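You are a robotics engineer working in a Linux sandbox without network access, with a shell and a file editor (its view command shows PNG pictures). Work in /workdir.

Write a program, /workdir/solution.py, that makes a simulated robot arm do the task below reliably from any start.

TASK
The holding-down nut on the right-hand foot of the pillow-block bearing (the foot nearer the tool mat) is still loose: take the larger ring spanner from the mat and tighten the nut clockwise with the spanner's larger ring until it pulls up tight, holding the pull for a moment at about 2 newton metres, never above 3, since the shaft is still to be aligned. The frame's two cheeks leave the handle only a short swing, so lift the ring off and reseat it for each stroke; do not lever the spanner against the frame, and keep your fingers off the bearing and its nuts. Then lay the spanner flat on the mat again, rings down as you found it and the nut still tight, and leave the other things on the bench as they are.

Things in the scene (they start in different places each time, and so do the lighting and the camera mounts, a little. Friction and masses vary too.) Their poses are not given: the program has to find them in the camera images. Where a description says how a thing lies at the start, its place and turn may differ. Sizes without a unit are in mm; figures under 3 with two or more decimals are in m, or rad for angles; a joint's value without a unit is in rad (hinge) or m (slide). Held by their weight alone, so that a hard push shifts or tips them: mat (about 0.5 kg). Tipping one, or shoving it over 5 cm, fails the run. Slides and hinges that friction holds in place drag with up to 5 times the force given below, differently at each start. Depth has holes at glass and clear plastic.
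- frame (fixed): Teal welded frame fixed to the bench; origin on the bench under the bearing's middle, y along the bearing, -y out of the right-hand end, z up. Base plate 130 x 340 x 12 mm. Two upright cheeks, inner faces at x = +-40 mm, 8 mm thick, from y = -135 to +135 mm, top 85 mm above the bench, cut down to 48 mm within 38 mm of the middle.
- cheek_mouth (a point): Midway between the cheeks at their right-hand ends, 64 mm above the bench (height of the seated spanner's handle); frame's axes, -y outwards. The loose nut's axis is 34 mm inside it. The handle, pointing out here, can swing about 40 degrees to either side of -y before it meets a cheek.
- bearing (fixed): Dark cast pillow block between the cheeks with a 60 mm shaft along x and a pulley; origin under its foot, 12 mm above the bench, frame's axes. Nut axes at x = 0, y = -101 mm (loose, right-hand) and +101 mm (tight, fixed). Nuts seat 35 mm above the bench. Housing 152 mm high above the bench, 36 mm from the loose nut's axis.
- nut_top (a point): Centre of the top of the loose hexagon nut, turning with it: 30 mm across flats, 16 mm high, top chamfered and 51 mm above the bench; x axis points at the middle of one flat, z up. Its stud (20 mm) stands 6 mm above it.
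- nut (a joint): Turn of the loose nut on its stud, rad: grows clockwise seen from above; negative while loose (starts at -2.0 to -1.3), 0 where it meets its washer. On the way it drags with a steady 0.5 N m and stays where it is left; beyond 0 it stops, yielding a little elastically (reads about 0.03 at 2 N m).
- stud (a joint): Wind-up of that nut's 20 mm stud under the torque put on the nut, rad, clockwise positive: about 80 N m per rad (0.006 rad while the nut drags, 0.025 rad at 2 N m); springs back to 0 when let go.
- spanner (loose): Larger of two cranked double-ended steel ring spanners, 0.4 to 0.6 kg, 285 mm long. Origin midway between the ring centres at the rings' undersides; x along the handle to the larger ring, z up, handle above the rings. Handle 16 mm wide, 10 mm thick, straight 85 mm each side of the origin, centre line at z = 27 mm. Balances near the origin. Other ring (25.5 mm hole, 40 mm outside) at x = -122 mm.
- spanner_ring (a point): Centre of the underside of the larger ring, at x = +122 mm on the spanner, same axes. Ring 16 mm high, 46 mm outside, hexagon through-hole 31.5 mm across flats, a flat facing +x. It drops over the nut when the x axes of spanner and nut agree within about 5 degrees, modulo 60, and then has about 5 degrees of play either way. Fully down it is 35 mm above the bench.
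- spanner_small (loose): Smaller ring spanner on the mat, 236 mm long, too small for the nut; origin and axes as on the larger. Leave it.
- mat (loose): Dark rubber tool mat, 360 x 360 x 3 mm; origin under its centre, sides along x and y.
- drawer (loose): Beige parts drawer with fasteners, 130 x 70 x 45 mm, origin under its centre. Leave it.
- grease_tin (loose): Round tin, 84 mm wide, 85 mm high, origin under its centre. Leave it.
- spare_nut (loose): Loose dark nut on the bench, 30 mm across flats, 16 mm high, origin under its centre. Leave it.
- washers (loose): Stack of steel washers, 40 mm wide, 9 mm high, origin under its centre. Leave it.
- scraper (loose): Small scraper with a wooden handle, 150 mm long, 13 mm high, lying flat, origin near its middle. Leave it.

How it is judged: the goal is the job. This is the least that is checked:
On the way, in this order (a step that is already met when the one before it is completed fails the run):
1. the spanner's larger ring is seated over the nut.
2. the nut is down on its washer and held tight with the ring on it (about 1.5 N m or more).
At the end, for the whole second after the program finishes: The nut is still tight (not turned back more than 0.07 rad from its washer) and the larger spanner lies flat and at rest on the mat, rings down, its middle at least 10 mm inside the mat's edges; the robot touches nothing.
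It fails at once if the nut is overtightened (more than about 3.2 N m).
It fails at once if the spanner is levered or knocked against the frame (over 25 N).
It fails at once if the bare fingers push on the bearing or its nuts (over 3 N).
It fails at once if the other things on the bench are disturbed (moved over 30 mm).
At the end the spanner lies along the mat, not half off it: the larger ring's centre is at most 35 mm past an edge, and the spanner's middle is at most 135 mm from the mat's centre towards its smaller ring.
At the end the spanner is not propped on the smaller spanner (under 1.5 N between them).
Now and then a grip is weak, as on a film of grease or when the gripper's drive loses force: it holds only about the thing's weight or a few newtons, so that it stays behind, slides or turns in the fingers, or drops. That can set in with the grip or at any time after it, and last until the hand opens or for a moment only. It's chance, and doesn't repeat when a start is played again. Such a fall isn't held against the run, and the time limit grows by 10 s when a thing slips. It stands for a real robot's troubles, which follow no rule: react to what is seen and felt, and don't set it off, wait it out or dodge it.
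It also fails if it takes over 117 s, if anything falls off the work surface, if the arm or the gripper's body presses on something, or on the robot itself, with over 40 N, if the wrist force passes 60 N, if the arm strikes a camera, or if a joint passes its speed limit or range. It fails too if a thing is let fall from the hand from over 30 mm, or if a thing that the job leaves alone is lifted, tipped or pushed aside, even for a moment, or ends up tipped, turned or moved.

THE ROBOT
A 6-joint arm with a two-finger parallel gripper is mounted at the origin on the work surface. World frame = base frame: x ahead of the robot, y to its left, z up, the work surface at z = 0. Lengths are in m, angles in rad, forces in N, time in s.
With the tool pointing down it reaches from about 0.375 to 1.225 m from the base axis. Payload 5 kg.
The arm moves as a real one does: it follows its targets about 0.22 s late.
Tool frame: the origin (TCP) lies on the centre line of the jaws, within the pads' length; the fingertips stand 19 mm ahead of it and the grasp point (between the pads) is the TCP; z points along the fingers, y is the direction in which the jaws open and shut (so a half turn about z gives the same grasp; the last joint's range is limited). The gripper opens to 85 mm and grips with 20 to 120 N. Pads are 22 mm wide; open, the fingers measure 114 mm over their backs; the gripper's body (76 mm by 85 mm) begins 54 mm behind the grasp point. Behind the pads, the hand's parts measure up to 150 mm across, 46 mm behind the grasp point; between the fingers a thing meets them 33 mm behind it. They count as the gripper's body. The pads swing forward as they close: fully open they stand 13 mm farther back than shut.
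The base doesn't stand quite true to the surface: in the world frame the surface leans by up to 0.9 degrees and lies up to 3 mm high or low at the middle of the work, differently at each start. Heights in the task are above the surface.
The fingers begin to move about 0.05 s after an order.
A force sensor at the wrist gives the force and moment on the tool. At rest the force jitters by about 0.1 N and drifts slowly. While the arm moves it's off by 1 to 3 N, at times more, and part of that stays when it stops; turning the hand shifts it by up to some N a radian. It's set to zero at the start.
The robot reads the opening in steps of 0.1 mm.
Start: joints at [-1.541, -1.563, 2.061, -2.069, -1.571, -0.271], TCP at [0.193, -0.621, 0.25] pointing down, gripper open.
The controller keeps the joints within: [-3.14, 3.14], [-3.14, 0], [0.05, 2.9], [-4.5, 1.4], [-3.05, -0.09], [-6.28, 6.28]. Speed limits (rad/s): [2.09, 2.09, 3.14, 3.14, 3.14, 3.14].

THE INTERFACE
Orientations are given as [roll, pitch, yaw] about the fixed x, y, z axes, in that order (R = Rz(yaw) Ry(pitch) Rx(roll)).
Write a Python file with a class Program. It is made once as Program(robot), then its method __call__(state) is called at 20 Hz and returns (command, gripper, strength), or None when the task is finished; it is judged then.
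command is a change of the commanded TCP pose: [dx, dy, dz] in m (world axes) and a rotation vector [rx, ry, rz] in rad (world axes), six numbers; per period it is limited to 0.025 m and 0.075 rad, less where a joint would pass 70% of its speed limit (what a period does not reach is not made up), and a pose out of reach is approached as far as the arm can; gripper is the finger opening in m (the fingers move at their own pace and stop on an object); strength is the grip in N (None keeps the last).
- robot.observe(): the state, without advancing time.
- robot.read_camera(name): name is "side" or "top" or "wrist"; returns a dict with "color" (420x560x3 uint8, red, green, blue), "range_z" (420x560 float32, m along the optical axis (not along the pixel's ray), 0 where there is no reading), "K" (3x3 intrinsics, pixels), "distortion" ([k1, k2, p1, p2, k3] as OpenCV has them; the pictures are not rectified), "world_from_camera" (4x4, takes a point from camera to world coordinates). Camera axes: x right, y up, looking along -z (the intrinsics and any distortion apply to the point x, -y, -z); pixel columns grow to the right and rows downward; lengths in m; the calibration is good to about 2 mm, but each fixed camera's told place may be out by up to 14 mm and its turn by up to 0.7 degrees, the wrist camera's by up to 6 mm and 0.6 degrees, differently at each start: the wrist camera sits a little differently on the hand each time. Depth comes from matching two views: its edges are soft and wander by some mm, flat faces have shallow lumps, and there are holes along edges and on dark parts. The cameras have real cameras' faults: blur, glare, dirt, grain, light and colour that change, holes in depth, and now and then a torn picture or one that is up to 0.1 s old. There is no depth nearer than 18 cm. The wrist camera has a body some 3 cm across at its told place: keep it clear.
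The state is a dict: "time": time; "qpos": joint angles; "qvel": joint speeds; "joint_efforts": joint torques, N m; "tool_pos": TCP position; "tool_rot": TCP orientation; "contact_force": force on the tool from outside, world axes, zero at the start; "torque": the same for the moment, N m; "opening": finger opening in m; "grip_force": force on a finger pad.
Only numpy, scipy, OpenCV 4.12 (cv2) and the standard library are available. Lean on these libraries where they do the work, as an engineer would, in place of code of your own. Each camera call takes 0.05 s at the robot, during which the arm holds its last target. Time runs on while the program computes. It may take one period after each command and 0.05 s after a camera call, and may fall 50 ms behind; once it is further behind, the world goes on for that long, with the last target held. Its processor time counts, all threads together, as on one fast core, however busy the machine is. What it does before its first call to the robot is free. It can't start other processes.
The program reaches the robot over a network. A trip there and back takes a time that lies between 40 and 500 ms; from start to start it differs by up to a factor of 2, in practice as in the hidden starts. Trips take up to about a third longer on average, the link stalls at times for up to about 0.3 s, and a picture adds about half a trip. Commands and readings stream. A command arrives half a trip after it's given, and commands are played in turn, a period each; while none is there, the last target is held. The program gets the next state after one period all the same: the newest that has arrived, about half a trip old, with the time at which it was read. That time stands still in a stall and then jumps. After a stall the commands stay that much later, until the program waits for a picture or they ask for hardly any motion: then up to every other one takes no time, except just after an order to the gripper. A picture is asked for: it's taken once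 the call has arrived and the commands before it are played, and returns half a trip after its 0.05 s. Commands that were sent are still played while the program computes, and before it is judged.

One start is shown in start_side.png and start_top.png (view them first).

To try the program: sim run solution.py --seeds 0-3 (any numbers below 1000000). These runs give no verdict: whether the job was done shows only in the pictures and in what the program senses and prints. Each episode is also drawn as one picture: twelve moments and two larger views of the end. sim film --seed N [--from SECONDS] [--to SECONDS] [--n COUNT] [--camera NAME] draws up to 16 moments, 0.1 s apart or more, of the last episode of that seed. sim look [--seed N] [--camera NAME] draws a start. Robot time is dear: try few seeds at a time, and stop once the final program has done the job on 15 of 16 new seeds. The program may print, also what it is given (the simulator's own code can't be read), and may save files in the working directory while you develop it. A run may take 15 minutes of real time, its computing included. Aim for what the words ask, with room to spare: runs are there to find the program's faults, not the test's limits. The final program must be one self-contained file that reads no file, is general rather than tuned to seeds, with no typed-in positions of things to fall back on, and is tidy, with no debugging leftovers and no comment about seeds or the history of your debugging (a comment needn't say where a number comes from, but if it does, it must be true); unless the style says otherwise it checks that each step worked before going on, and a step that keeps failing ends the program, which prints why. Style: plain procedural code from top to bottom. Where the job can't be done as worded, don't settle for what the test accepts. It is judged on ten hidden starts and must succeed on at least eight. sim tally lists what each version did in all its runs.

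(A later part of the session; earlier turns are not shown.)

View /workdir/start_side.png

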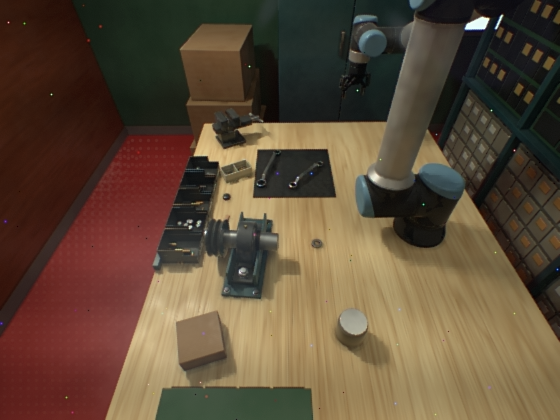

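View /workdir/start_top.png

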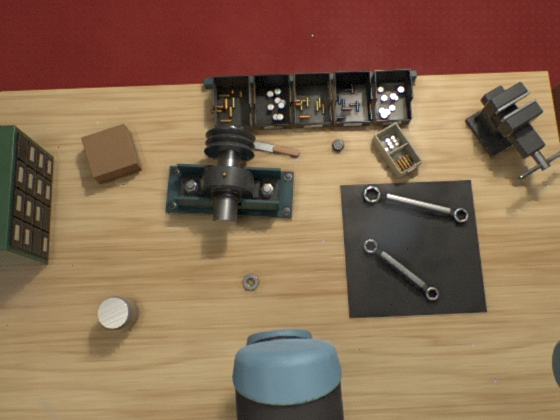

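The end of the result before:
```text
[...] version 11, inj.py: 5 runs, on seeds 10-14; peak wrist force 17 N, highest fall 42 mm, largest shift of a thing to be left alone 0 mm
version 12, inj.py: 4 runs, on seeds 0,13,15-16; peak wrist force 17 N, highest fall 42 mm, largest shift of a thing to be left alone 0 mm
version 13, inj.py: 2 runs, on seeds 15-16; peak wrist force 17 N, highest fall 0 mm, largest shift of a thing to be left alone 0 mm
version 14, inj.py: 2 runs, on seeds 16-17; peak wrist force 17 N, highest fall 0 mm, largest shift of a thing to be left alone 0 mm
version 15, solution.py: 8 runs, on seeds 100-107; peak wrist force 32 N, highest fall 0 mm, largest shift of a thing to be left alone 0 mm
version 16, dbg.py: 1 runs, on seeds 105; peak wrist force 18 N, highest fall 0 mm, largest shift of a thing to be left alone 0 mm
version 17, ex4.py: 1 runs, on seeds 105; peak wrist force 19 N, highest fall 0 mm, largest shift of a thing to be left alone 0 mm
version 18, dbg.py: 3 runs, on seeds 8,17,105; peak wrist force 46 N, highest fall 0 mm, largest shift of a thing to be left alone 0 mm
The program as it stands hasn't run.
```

```bash
cd /workdir && sed -n 350,715p solution.py
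```

View /workdir/m.png

```text
    around = np.radians(np.arange(-147, 148, 3))
    radial = np.c_[np.cos(around), np.sin(around)]
    parts = ((hexagon(0.0167, 0, 8), 0.016), (hexagon(0.0159, 0, 8), 0.0015),
             ((0.0228 * radial, radial), 0.014))
    points = np.vstack([np.c_[xy, np.full(len(xy), z)] for (xy, _), z in parts])
    normals = np.vstack([np.pad(n, ((0, 0), (0, 1))) for (_, n), _ in parts])
    return points, normals


def find_ring(pic, guess, axes):
    """Centre of the larger ring's underside within about 8 mm of a guess, or None."""
    edges = edge_directions(pic)
    points, normals = (a @ axes.T for a in ring_outline())

    def fit(centre, *shifts):
        across, along = edge_response(pic, edges, centre + points, normals, *shifts)
        return (across - along).mean(1)

    shifts = np.dstack(grid(20, 1)).reshape(-1, 1, 2).astype(np.float32)
    centres = guess + np.linspace(-0.009, 0.009, 7)[:, None] * axes[:, 2]
    scores = np.array([fit(centre, shifts) for centre in centres])
    i, j = np.unravel_index(scores.argmax(), scores.shape)
    steps = np.array([[0, 0, 10], [1, 0, 10], [0, 1, 10]]) / 1000
    pixels = project(pic, centres[i] + steps @ axes.T)
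    start = np.r_[np.linalg.solve((pixels[1:] - pixels[0]).T, shifts[j, 0]), 0]
    best = optimize.minimize(
        lambda mm: -fit(centres[i] + axes @ mm / 1000)[0], start, method="Nelder-Mead",
        options=dict(initial_simplex=start + np.diag([0.3, 0.3, 1.0, 0.0])[:, :3],
                     xatol=0.03, fatol=0.001))
    return centres[i] + axes @ best.x / 1000 if -best.fun > 0.44 else None


def other_things(points, scene, spanner):
    """The points of whatever stands on and around the mat besides the spanner."""
    along, across = local_xy(points, spanner.middle, spanner.yaw)
    standing = points[:, 2] > level(scene.mat_top, points) + 0.009
    return points[standing & ((abs(along) > 0.155) | (abs(across) > 0.03))]


def tail_lift(scene):
    """Pitch at which the seated spanner's tail swings clear over the things in its way."""
    along, across = local_xy(scene.things, scene.stud, scene.axis + math.pi)
    reach = np.hypot(along, across)
    swept = scene.things[(reach > 0.2) & (reach < 0.274)
                         & (abs(np.arctan2(across, along)) < SWING + 0.12)]
    heights = np.sort(swept[:, 2] - level(scene.mat_top, swept) + MAT_THICKNESS)
    tallest = heights[-10] if len(heights) >= 10 else 0.0
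    return float(np.clip((tallest + 0.007 - SEAT) / (2 * RING_X), 0.0, 0.06))


def mat_margin(scene, middles, yaw):
    """How far the nearer of the spanner's ring centres lies inside the mat's edges."""
    rings = [local_xy(middles[..., :2] + end * heading(yaw)[:2], scene.mat, scene.mat_yaw)
             for end in (RING_X, -RING_X)]
    return MAT_HALF - abs(np.concatenate(rings)).max(0)


def choose_rest(scene, yaw):
    """Middle and yaw, near the given one, that leave the spanner most room on the mat."""
    cell, half = 0.004, 0.3
    _, taken = raster(scene.things, scene.things[:, 2], scene.mat, half, cell)
    clearance = ndimage.distance_transform_edt(~taken) * cell
    offsets = np.dstack(grid(0.15, 0.005)).reshape(-1, 2)
    best = (-np.inf, None, None)
    for angle in fan(yaw, 20, 5):
        spine = offsets[:, None] + np.linspace(-RING_X, RING_X, 17)[:, None] * heading(angle)[:2]
        gaps = ndimage.map_coordinates(clearance, spine.T[::-1] / cell + len(taken) // 2, order=1)
        room = np.minimum(gaps.min(0) - 0.02, mat_margin(scene, scene.mat + offsets, angle))
        room -= 0.01 * abs(angle - yaw)
        if room.max() > best[0]:
            best = (room.max(), scene.mat + offsets[room.argmax()], angle)
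    return best[1:]


# ---------------------------------------------------------------- the arm

def new_arm(robot, state):
    """What has been commanded, the latest state, and how the spanner sits in the hand."""
    return SimpleNamespace(
        robot=robot, state=state, opening=JAWS_OPEN, grip=FIRM,
        tcp=np.array(state["tool_pos"]), yaw=state["tool_rot"][2], pitch=0.0,
        sent=Rotation.from_euler("xyz", state["tool_rot"]).as_matrix(),
        lean=np.eye(3),             # turns the world's axes square to the bench
        twist=np.zeros(3),          # extra turn of the hand that the pads take up
        camera_shift=np.zeros(3),   # the wrist camera's true place less its told one
        ring=RING_IN_HAND,          # the ring's centre from the TCP
        ring_seen=None,             # the same, as seen when the fingers closed
        pinch=None,                 # the opening while the spanner is held
        loose_for=0,                # periods for which the grip has felt loose
        hanging=None,               # hang() when the ring was last seen in place
        gripped_at=None,            # TCP where the fingers last closed
        parted=None)                # TCP and yaw where the spanner left the hand


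def hand_axes(arm):
    return arm.lean @ rot_z(arm.yaw) @ turn([0.0, arm.pitch, 0.0])


def ring_at(arm):
    return arm.tcp + hand_axes(arm) @ arm.ring


def wrench(arm):
    """Force and moment on the tool, in the hand's axes."""
    axes = Rotation.from_euler("xyz", arm.state["tool_rot"]).as_matrix() @ TOOL_FROM_HAND
    return np.r_[arm.state["contact_force"] @ axes, arm.state["torque"] @ axes]


def hang(arm):
    """Pitching moment and pad force: both change when a carried spanner turns in the fingers."""
    return np.array([wrench(arm)[4], arm.state["grip_force"]])


def tick(arm, tcp=None):
    """Command one period. Raises Slip if the fingers report that a held spanner is getting away."""
    tcp = arm.tcp if tcp is None else tcp
    rotation = hand_axes(arm) @ turn(arm.twist) @ TOOL_FROM_HAND
    command = np.r_[tcp - arm.tcp, Rotation.from_matrix(rotation @ arm.sent.T).as_rotvec()]
    arm.tcp, arm.sent = tcp, rotation
    arm.state = yield command, arm.opening, arm.grip
    loose = arm.pinch is not None and (abs(arm.state["opening"] - arm.pinch) > 0.004
                                       or arm.state["grip_force"] < FIRM / 2)
    arm.loose_for = arm.loose_for + 1 if loose else 0
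    if arm.loose_for >= 2:
        raise Slip("the grip gave way")


def settle(arm):
    """Wait until the arm has caught up with its target."""
    for _ in range(24):
        yield from tick(arm)
        if (np.linalg.norm(arm.state["tool_pos"] - arm.tcp) < 0.002
                and abs(arm.state["qvel"]).max() < 0.02):
            return


def rest_wrench(arm):
    readings = []
    for _ in range(4):
        yield from tick(arm)
        readings.append(wrench(arm))
    return np.mean(readings, axis=0)


def move(arm, target, yaw=None, pitch=None, twist=None, point=np.zeros(3), speed=0.45,
         spin=1.3, alarm=None):
    """Take a point of the hand smoothly to a target. Returns False if alarm() stopped it."""
    start = np.r_[arm.tcp + hand_axes(arm) @ point, arm.yaw, arm.pitch, arm.twist]
    change = np.r_[target, arm.yaw if yaw is None else yaw, arm.pitch if pitch is None else pitch,
                   arm.twist if twist is None else twist] - start
    seconds = 1.5 * max(np.linalg.norm(change[:3]) / speed, abs(change[3:]).max() / spin, 0.2)
    for u in np.linspace(0, 1, math.ceil(seconds / PERIOD) + 1)[1:]:
        pose = start + change * u * u * (3 - 2 * u)
        arm.yaw, arm.pitch, arm.twist = pose[3], pose[4], pose[5:]
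        yield from tick(arm, pose[:3] - hand_axes(arm) @ point)
        if alarm is not None and alarm():
            return False
    return True


def lower(arm, zero, depth, force, lead):
    """Go down by up to depth until pushed back with force. Returns the push felt last.

    The target never runs more than lead ahead of the arm, which bounds the push however late
    the readings are.
    """
    floor = arm.tcp[2] - depth
    for _ in range(200):
        push = (wrench(arm) - zero)[2]
        height = arm.state["tool_pos"][2]
        if push > force or height < floor + 0.001:
            break
        ahead = lead * np.clip(1 - push / force, 0.3, 1.0)
        drop = np.clip(arm.tcp[2] - max(height - ahead, floor), 0.0, lead / 5)
        yield from tick(arm, arm.tcp - drop * arm.lean[:, 2])
    return push


def look(arm, find):
    """The first result of find(picture) on up to three wrist pictures, or None."""
    yield from settle(arm)
    for _ in range(3):
        pic = dict(arm.robot.read_camera("wrist"))
        pose = np.array(pic["world_from_camera"])
        pose[:3, 3] += hand_axes(arm) @ arm.camera_shift
        pic["world_from_camera"] = pose
        found = find(pic)
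        yield from tick(arm)
        if found is not None:
            return found
    return None


# ---------------------------------------------------------------- surveying

def survey_bench(arm):
    for _ in range(3):
        scene = find_layout(arm.robot.read_camera("top"))
        yield from tick(arm)
        if scene is not None:
            scene.axis = nearest(scene.axis, arm.yaw + 1.0)
            return scene
    raise Failure("cannot find the mat and the frame")


def survey_nut(arm, scene):
    """Measure the nut. Seeing its stud from several sides also shows where the camera sits."""
    yield from move(arm, np.r_[scene.stud, 0.19] - 0.06 * heading(scene.axis), scene.axis)
    found = yield from look(arm, lambda pic: find_frame_end(pic, scene.stud, scene.axis))
    if found is None:
        raise Failure("cannot find the end of the frame")
    scene.stud, scene.axis, scene.bench = found
    arm.lean = turn([scene.bench[1], -scene.bench[0], 0.0])

    views = []
    for side in (0.55, 0.0, -0.55, -0.3, 0.3, 0.5):
        yield from move(arm, scene.stud, scene.axis + side, point=RING_IN_HAND, speed=0.25)
        found = yield from look(arm, lambda pic: find_nut(pic, scene.stud))
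        if found is not None:
            views.append((np.c_[np.eye(2), -hand_axes(arm)[:2, :2]], found[0][:2], found[1]))
        if len(views) < 3:
            continue
        rows, seen, evidence = (np.array(column) for column in zip(*views))
        answer = np.linalg.lstsq(np.vstack(rows), seen.ravel(), rcond=None)[0]
        misfit = np.linalg.norm(rows @ answer - seen, axis=1)
        if misfit.max() < 0.0004:
            scene.stud[:2], arm.camera_shift = answer[:2], np.r_[answer[2:], 0.0]
            yield from move(arm, arm.tcp + 0.05 * UP)
            return SimpleNamespace(angle=math.radians(evidence.sum(0).argmax()), turned=0.0,
                                   drags=[], strokes=0, tight=False)
        if len(views) > 3:
            del views[misfit.argmax()]
    raise Failure("the views of the stud do not agree")


def survey_mat(arm, scene):
    """Find the spanner, the place to lay it down in the end and the room under its tail."""
    yaw = nearest(scene.mat_yaw, scene.axis, math.pi / 2)
    views = []
    # The fingers hide a part of every picture, so it takes two or more to see the whole mat.
    for offset in ([0.04, 0.0], [-0.07, 0.0], [-0.02, 0.08], [-0.02, -0.08]):
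        yield from move(arm, np.r_[scene.mat + rot_z(yaw)[:2, :2] @ offset, 0.32], yaw)
        views.append((yield from look(arm, cloud)))
        if len(views) < 2:
            continue
        points, colours = (np.vstack(part) for part in zip(*views))
        spanner = find_spanner(points, scene.mat, MAT_HALF, 0.68)
        if spanner is not None:
            break
    else:
        raise Failure("cannot find the larger spanner on the mat")
    spanner.yaw = nearest(spanner.yaw, scene.axis)

    height = points[:, 2] - level(bench_plane(points), points)
    score, mat, mat_yaw = find_mat(points, colours, height, scene.mat, 0.26, 0.004,
                                   fan(scene.mat_yaw, 6, 1.5))
    if score > 0.4 and np.linalg.norm(mat - scene.mat) < 0.06:
        scene.mat, scene.mat_yaw = mat, mat_yaw
    inside = abs(local_xy(points, scene.mat, scene.mat_yaw)).max(0) < MAT_HALF - 0.02
    scene.mat_top = bench_plane(points[inside])
    scene.things = other_things(points, scene, spanner)
    scene.tail_lift = tail_lift(scene)
    scene.rest, scene.rest_yaw = choose_rest(scene, spanner.yaw)
    return spanner


def survey_spanner(arm, scene):
    """Rise clear of the spanner and find it near where it left the hand."""
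    tcp, yaw = arm.parted
    middle = tcp - (RING_X - RING_IN_HAND[0]) * heading(yaw)

    def measure(pic):
        points, _ = cloud(pic)
        gap, _ = cKDTree(scene.things).query(points, distance_upper_bound=0.006)
        return find_spanner(points[np.isinf(gap)], middle, within, 0.55, yaw)

    yield from move(arm, arm.tcp + 0.05 * UP, twist=np.zeros(3), speed=0.15)
    for height, within in ((0.34, 0.12), (0.47, 0.18)):
        yield from move(arm, np.r_[middle[:2], height] - 0.02 * heading(yaw), yaw, 0.0, speed=0.35)
        spanner = yield from look(arm, measure)
        if spanner is not None:
            return spanner
    raise Failure("cannot find the spanner again")


# ---------------------------------------------------------------- handling the spanner

def see_ring(arm, expected, tolerance=np.inf):
    """The ring's centre from the TCP in hand axes, if it is seen near where it is expected."""
    axes = hand_axes(arm)

    def measure(pic):
        ring = find_ring(pic, arm.tcp + axes @ expected, axes)
        if ring is None:
            return None
        ring = (ring - arm.tcp) @ axes
        return ring if (abs(ring - expected) < tolerance).all() else None

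    return (yield from look(arm, measure))


def check_ring(arm):
    """Make sure that the spanner has not moved in the hand, and refresh the ring's place."""
    seen = yield from see_ring(arm, arm.ring_seen, np.array([0.004, 0.003, 0.005]))
    if seen is None:
        raise Slip("the ring has moved in the hand")
    arm.ring, arm.hanging = np.r_[seen[:2], RING_IN_HAND[2]], hang(arm)


def pick_up(arm, scene, spanner):
    """Grip the handle square to the way it lies, level it and lift it to carrying height."""
    pitch = spanner.pitch + scene.bench[:2] @ heading(spanner.yaw)[:2]
    pitch = 0.0 if abs(pitch) < 0.02 else float(np.clip(pitch, -0.45, 0.45))
    axes = arm.lean @ rot_z(spanner.yaw) @ turn([0.0, pitch, 0.0])
    ring = spanner.middle + axes @ [RING_X, 0.0, -HANDLE_TOP]
    short = RING_IN_HAND - 0.04 * UP
    arm.ring = RING_IN_HAND
    yield from move(arm, ring, spanner.yaw, pitch, point=short, speed=0.35)
    seen = yield from see_ring(arm, short)
    if seen is not None:
        ring = ring + axes[:, :2] @ (seen - short)[:2]
    else:
        zero = yield from rest_wrench(arm)
        if (yield from lower(arm, zero, 0.038, force=6.0, lead=0.003)) > 6.0:
            raise Slip("something is in the fingers' way")
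    yield from move(arm, ring, point=RING_IN_HAND, speed=0.08)
    yield from settle(arm)

    arm.opening, arm.grip, arm.gripped_at = 0.0, FIRM, arm.tcp
    firm_for = 0
    for _ in range(40):
        yield from tick(arm)
        firm_for += arm.state["grip_force"] > 0.85 * FIRM
        if firm_for >= 4:
            break
    if not 0.008 < arm.state["opening"] < 0.02:
        raise Slip("the fingers missed the handle")
    arm.pinch = arm.state["opening"]
    arm.ring_seen = yield from see_ring(arm, RING_IN_HAND)
    if arm.ring_seen is None:
        raise Slip("the larger ring is not in view")

    yield from move(arm, ring + (0.002 + 0.023 * abs(pitch)) * UP, pitch=0.0,
                    twist=[0.0, SAG, 0.0], point=arm.ring, spin=0.25)
    top = above(scene.bench, ring, CARRY_HEIGHT)
    if mat_margin(scene, spanner.middle, spanner.yaw) > -0.06:
        top = above(scene.mat_top, ring, CARRY_HEIGHT - MAT_THICKNESS)
    yield from move(arm, top, point=arm.ring, speed=0.08)
    yield from check_ring(arm)


def carry(arm, ring, yaw, pitch, speed):
    """Move the ring through the air, stopping to look if the load on the hand changes."""
    for attempt in range(4):
        change = np.zeros(2)

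        def alarm():
            change[:] += 0.25 * (hang(arm) - arm.hanging - change)
            return abs(change[0]) > 0.16 or abs(change[1]) > 1.0

        if (yield from move(arm, ring, yaw, pitch, point=arm.ring, speed=speed, spin=0.9,
                            alarm=alarm if attempt < 3 else None)):
            return
        yield from check_ring(arm)
```

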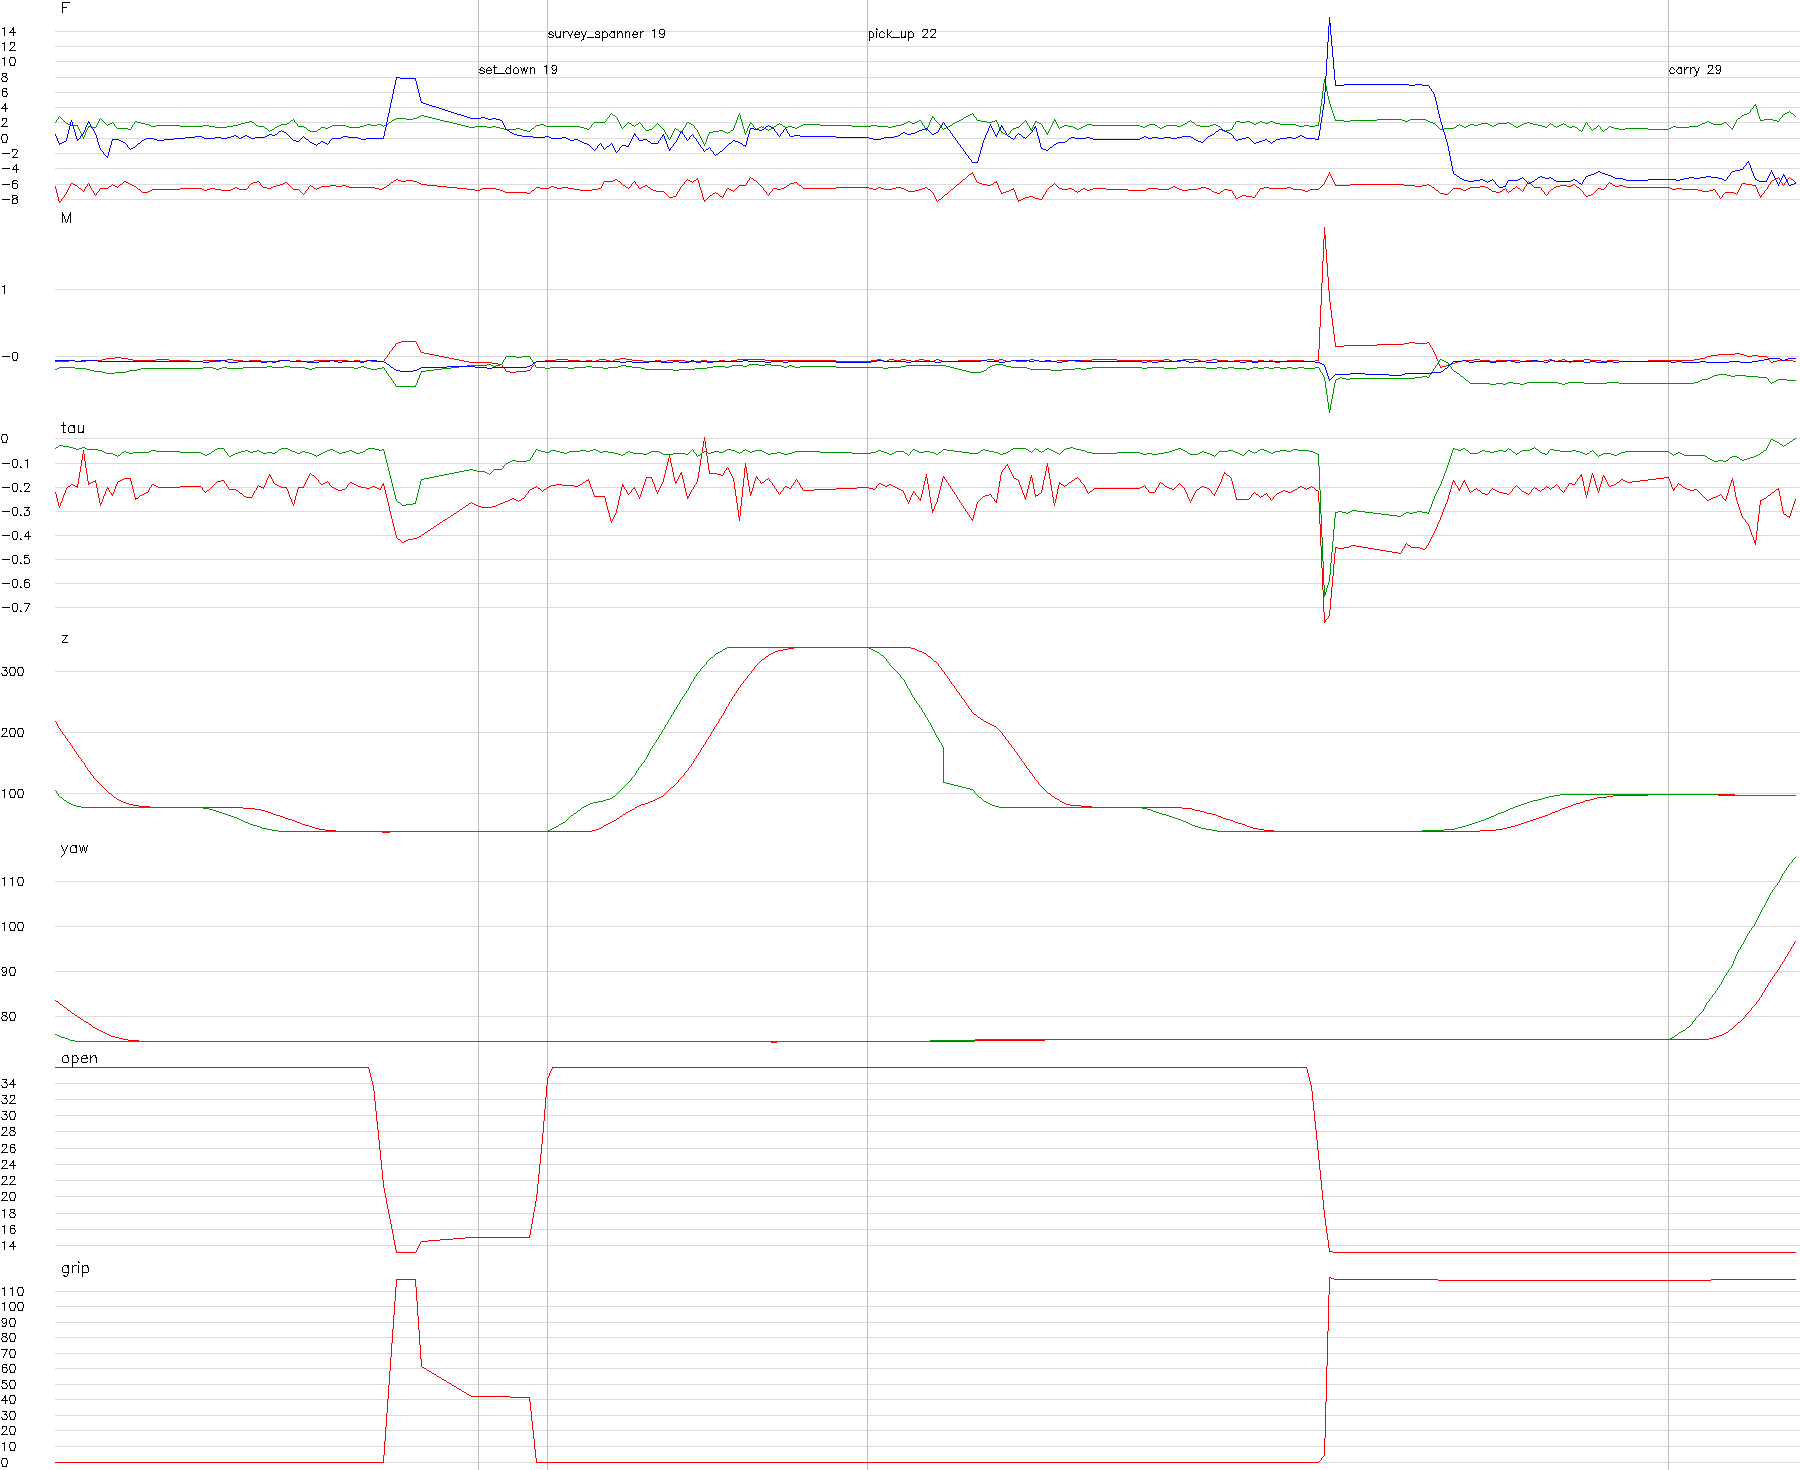

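```bash
cd /workdir && python3 - <<'E'
import pickle,numpy as np,glob,os
np.set_printoptions(precision=2,suppress=True,linewidth=170)
d=pickle.load(open('data/r259250.pkl','rb'))
L=d['log']
F=np.array([np.linalg.norm(l[0]['contact_force']) for l in L])
for i in np.argsort(-F)[:8]: print(L[i][0]['time'],L[i][3],F[i],L[i][0]['contact_force'],L[i][0]['opening'])
for l in L:
    s=l[0]
    if 25.4<s['time']<26.1 or 17.6<s['time']<18.1: print('%.3f'%s['time'],np.array(s['contact_force']),np.array(s['torque']),s['opening'],'%.0f'%s['grip_force'])
t=np.array([l[0]['time'] for l in L]); g=np.diff(t)
print([(round(t[i],1),round(g[i],2),L[i][3]) for i in np.nonzero(g>0.16)[0]])
E
python3 plot.py data/r259250.pkl 28 75
```

View /workdir/m.png

```text
36.85 seat_ring 45.990818390115976 [-17.09   0.16  42.7 ] 0.012896
36.9 seat_ring 45.51866581130038 [-17.54   0.66  42.  ] 0.012896
36.8 seat_ring 42.86419674767399 [-15.74  -0.76  39.86] 0.012896
50.825 seat_ring 40.536076390465205 [-15.21   0.69  37.57] 0.012896
50.7833 seat_ring 39.75647500558615 [-14.93   0.57  36.84] 0.012896
50.875 stroke 38.0094191233044 [-14.33   0.97  35.19] 0.012896
36.75 seat_ring 37.683759970924235 [-13.39  -1.45  35.19] 0.012896
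36.95 stroke 36.8100192362076 [-13.96  -0.41  34.06] 0.012896
17.608 [-3.14 -5.81  0.16] [ 0.15 -0.09 -0.07] 0.035983999999999995 0
17.667 [-3.2  -5.82 -0.2 ] [ 0.12 -0.11 -0.08] 0.035983999999999995 0
17.717 [-3.5  -5.73  0.03] [ 0.14 -0.09 -0.06] 0.035983999999999995 0
17.758 [-3.37 -5.78 -0.06] [ 0.16 -0.11 -0.06] 0.033592 0
17.817 [-3.5  -5.91  0.02] [ 0.14 -0.1  -0.07] 0.025168 0
17.842 [-3.22 -5.92  0.02] [ 0.14 -0.11 -0.06] 0.021424 0
17.842 [-3.22 -5.92  0.02] [ 0.14 -0.11 -0.06] 0.021424 0
17.958 [-3.86 -4.56  8.03] [ 0.48  0.08 -0.2 ] 0.013208 117
18.008 [-3.96 -4.73  7.83] [ 0.47  0.1  -0.22] 0.013208 117
18.067 [-3.85 -4.61  7.84] [ 0.48  0.1  -0.21] 0.013208 117
25.442 [-3.56 -5.76 -0.16] [ 0.14 -0.1  -0.07] 0.035983999999999995 0
25.483 [-3.85 -5.7  -0.63] [ 0.15 -0.09 -0.07] 0.035983999999999995 0
25.533 [-3.59 -5.89 -0.18] [ 0.13 -0.11 -0.07] 0.035983999999999995 0
25.592 [-3.46 -5.91  0.03] [ 0.14 -0.11 -0.07] 0.035983999999999995 0
25.642 [-3.5  -5.77  0.07] [ 0.13 -0.09 -0.07] 0.035983999999999995 0
25.683 [-3.56 -6.    0.04] [ 0.14 -0.1  -0.06] 0.035983999999999995 0
25.733 [-3.32 -6.09  0.43] [ 0.13 -0.09 -0.06] 0.035983999999999995 0
25.792 [-3.47 -6.21  0.02] [ 0.15 -0.11 -0.07] 0.035983999999999995 0
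25.833 [-3.28 -6.    0.  ] [ 0.15 -0.1  -0.07] 0.033592 0
25.892 [-3.35 -6.   -0.12] [ 0.14 -0.09 -0.08] 0.025168 0
25.942 [-8.93 -3.73  4.97] [ 0.8   1.78 -0.13] 0.017783999999999998 4
25.983 [-5.61 -3.14 15.91] [ 1.02  0.64 -0.35] 0.013312 119
26.033 [-3.76 -5.35  6.95] [ 0.38  0.05 -0.27] 0.013208 117
26.083 [-3.88 -5.37  6.9 ] [ 0.34  0.07 -0.26] 0.013208 117
[(np.float64(0.0), np.float64(0.48), 'survey_bench'), (np.float64(4.2), np.float64(0.58), 'survey_nut'), (np.float64(6.2), np.float64(0.34), 'survey_nut'), (np.float64(7.8), np.float64(0.35), 'survey_nut'), (np.float64(9.5), np.float64(0.34), 'survey_nut'), (np.float64(11.1), np.float64(0.28), 'survey_mat'), (np.float64(12.2), np.float64(0.36), 'survey_mat'), (np.float64(13.5), np.float64(0.36), 'survey_mat'), (np.float64(13.8), np.float64(0.34), 'pick_up'), (np.float64(15.9), np.float64(0.36), 'pick_up'), (np.float64(18.2), np.float64(0.43), 'pick_up'), (np.float64(21.5), np.float64(0.55), 'survey_spanner'), (np.float64(22.7), np.float64(0.25), 'pick_up'), (np.float64(24.0), np.float64(0.38), 'pick_up'), (np.float64(26.2), np.float64(0.42), 'pick_up'), (np.float64(28.6), np.float64(0.35), 'pick_up'), (np.float64(31.8), np.float64(0.35), 'carry'), (np.float64(32.9), np.float64(0.41), 'seat_ring'), (np.float64(43.1), np.float64(0.17), 'lift_off'), (np.float64(43.4), np.float64(0.48), 'lift_off'), (np.float64(43.9), np.float64(0.36), 'lift_off'), (np.float64(46.7), np.float64(0.4), 'seat_ring'), (np.float64(62.0), np.float64(0.38), 'lift_off'), (np.float64(62.4), np.float64(0.36), 'lift_off'), (np.float64(67.6), np.float64(0.35), 'lay_down'), (np.float64(73.6), np.float64(0.45), 'survey_spanner')]
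```

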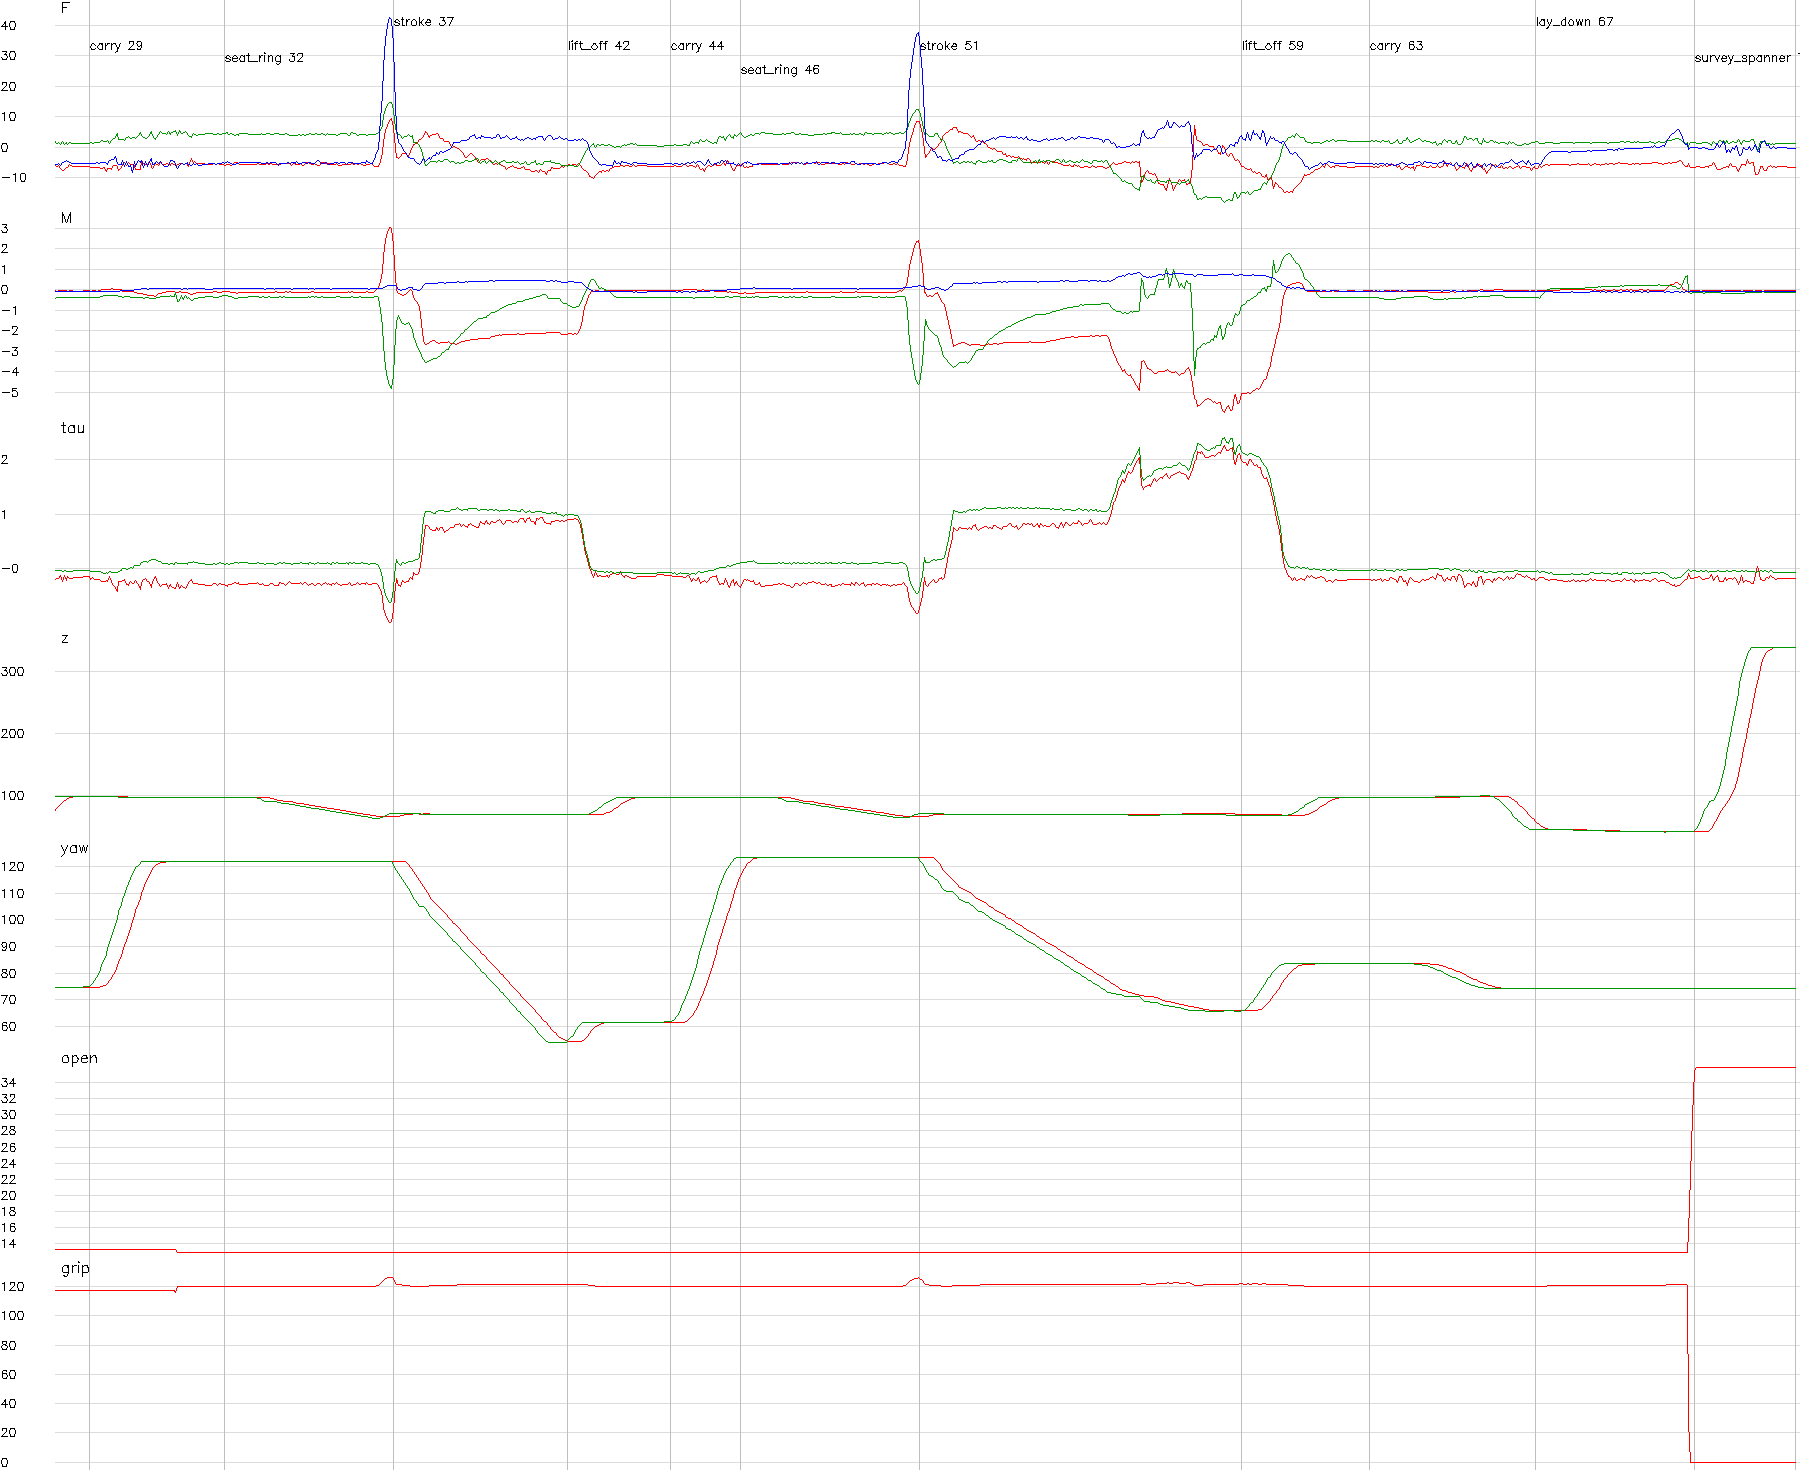

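```bash
cd /workdir && sim film --seed 105 --from 35.5 --to 38.5 --n 6 --camera side; sim film --seed 105 --from 35.5 --to 41 --n 4 --camera top; python3 - <<'E'
import pickle,numpy as np
from scipy.spatial.transform import Rotation
np.set_printoptions(precision=2,suppress=True,linewidth=170)
d=pickle.load(open('data/r259250.pkl','rb'))
L=d['log'];sc=d['scene'];print(sc.tail_lift,sc.stud,sc.axis,sc.bench)
def W(s):
    R=Rotation.from_euler('xyz',s['tool_rot']).as_matrix()@np.diag([1,-1,-1]);return np.r_[s['contact_force']@R,s['torque']@R]
z=np.mean([W(l[0]) for l in L if 33.5<l[0]['time']<35],0)
for l in L:
    s=l[0]
    if 36.2<s['time']<37.6: print('%.3f'%s['time'],W(s)-z,'%.1f %.1f'%(s['tool_pos'][2]*1e3,l[1][2]*1e3),np.degrees(s['tool_rot']))
E
```

```text
picture: /workdir/pics/part_8_105.png
picture: /workdir/pics/part_9_105.png
0.0 [0.59 0.06 0.06] 1.5707963267948966 [-0.01  0.    0.01]
36.250 [-0.29 -0.38  0.66  0.01 -0.01  0.  ] 68.6 64.8 [-179.58    0.56  122.  ]
36.292 [-0.21 -0.15  0.   -0.   -0.   -0.02] 68.1 64.1 [-179.58    0.56  122.  ]
36.342 [ 0.07 -0.02 -0.15 -0.01  0.   -0.01] 67.6 63.6 [-179.58    0.55  122.01]
36.392 [-0.02 -0.1  -0.19  0.   -0.   -0.01] 67.1 63.1 [-179.58    0.55  122.  ]
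36.442 [-0.65  0.07  1.27  0.05  0.02  0.01] 66.6 63.1 [-179.59    0.56  122.  ]
36.500 [-0.73  0.3   3.4   0.14  0.01  0.03] 66.1 63.1 [-179.59    0.57  122.  ]
36.550 [-0.81  0.76  4.55  0.25 -0.02  0.04] 65.7 63.1 [-179.6     0.58  122.  ]
36.600 [ 0.9   1.42 14.42  0.52 -0.6   0.02] 65.4 63.5 [-179.61    0.6   122.  ]
36.650 [ 3.46  3.09 22.13  1.02 -1.39  0.02] 65.3 64.5 [-179.64    0.63  122.  ]
36.692 [ 7.58  6.08 31.47  1.77 -2.38  0.06] 65.1 65.9 [-179.67    0.65  122.01]
36.750 [11.01  8.14 40.36  2.51 -3.44  0.11] 64.9 67.4 [-179.69    0.67  122.01]
36.800 [12.78  9.78 45.05  2.94 -4.    0.16] 64.9 68.8 [-179.71    0.68  122.02]
36.850 [14.24 10.44 47.9   3.19 -4.34  0.16] 64.8 69.8 [-179.71    0.69  122.02]
36.900 [14.88 10.55 47.22  3.13 -4.47  0.17] 64.8 70.2 [-179.72    0.72  122.03]
36.950 [12.12  8.05 39.26  2.35 -3.86  0.17] 64.9 70.3 [-179.72    0.81  122.03]
36.992 [ 8.28  4.52 27.5   1.34 -2.77  0.16] 65.1 70.4 [-179.71    0.96  122.03]
37.042 [ 2.27  0.16 11.38  0.15 -1.18  0.11] 65.4 70.5 [-179.68    1.24  122.02]
37.092 [ 1.71  0.03  6.68 -0.08 -0.91 -0.03] 65.9 70.5 [-179.64    1.61  122.02]
37.142 [ 2.62 -0.25  5.96 -0.11 -1.14 -0.06] 66.7 70.5 [-179.62    2.02  122.02]
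37.200 [ 3.51 -1.21  5.22 -0.17 -1.31 -0.03] 67.7 70.4 [-179.61    2.48  122.02]
37.250 [ 3.42 -0.66  3.79 -0.13 -1.33 -0.03] 68.4 70.3 [-179.6     2.78  121.85]
37.292 [ 3.2  -0.68  3.13 -0.07 -1.27 -0.01] 68.8 70.3 [-179.61    2.97  121.51]
37.350 [ 2.6  -0.09  1.64  0.04 -1.24  0.04] 69.3 70.2 [-179.62    3.15  120.75]
37.400 [ 4.16 -0.52  1.39  0.11 -1.38  0.07] 69.5 70.1 [-179.63    3.25  119.92]
37.442 [ 5.51 -0.27  1.3   0.05 -1.58  0.06] 69.6 70.0 [-179.63    3.3   119.14]
37.492 [ 6.32 -2.71  1.33 -0.25 -1.9  -0.01] 69.6 69.9 [-179.63    3.33  118.14]
37.542 [ 6.92 -2.69  0.32 -0.39 -2.18 -0.04] 69.7 69.8 [-179.63    3.36  117.08]
37.592 [ 7.1  -3.02 -0.11 -0.49 -2.46 -0.07] 69.6 69.7 [-179.62    3.37  115.99]
```

View /workdir/pics/part_8_105.png

View /workdir/pics/part_9_105.png

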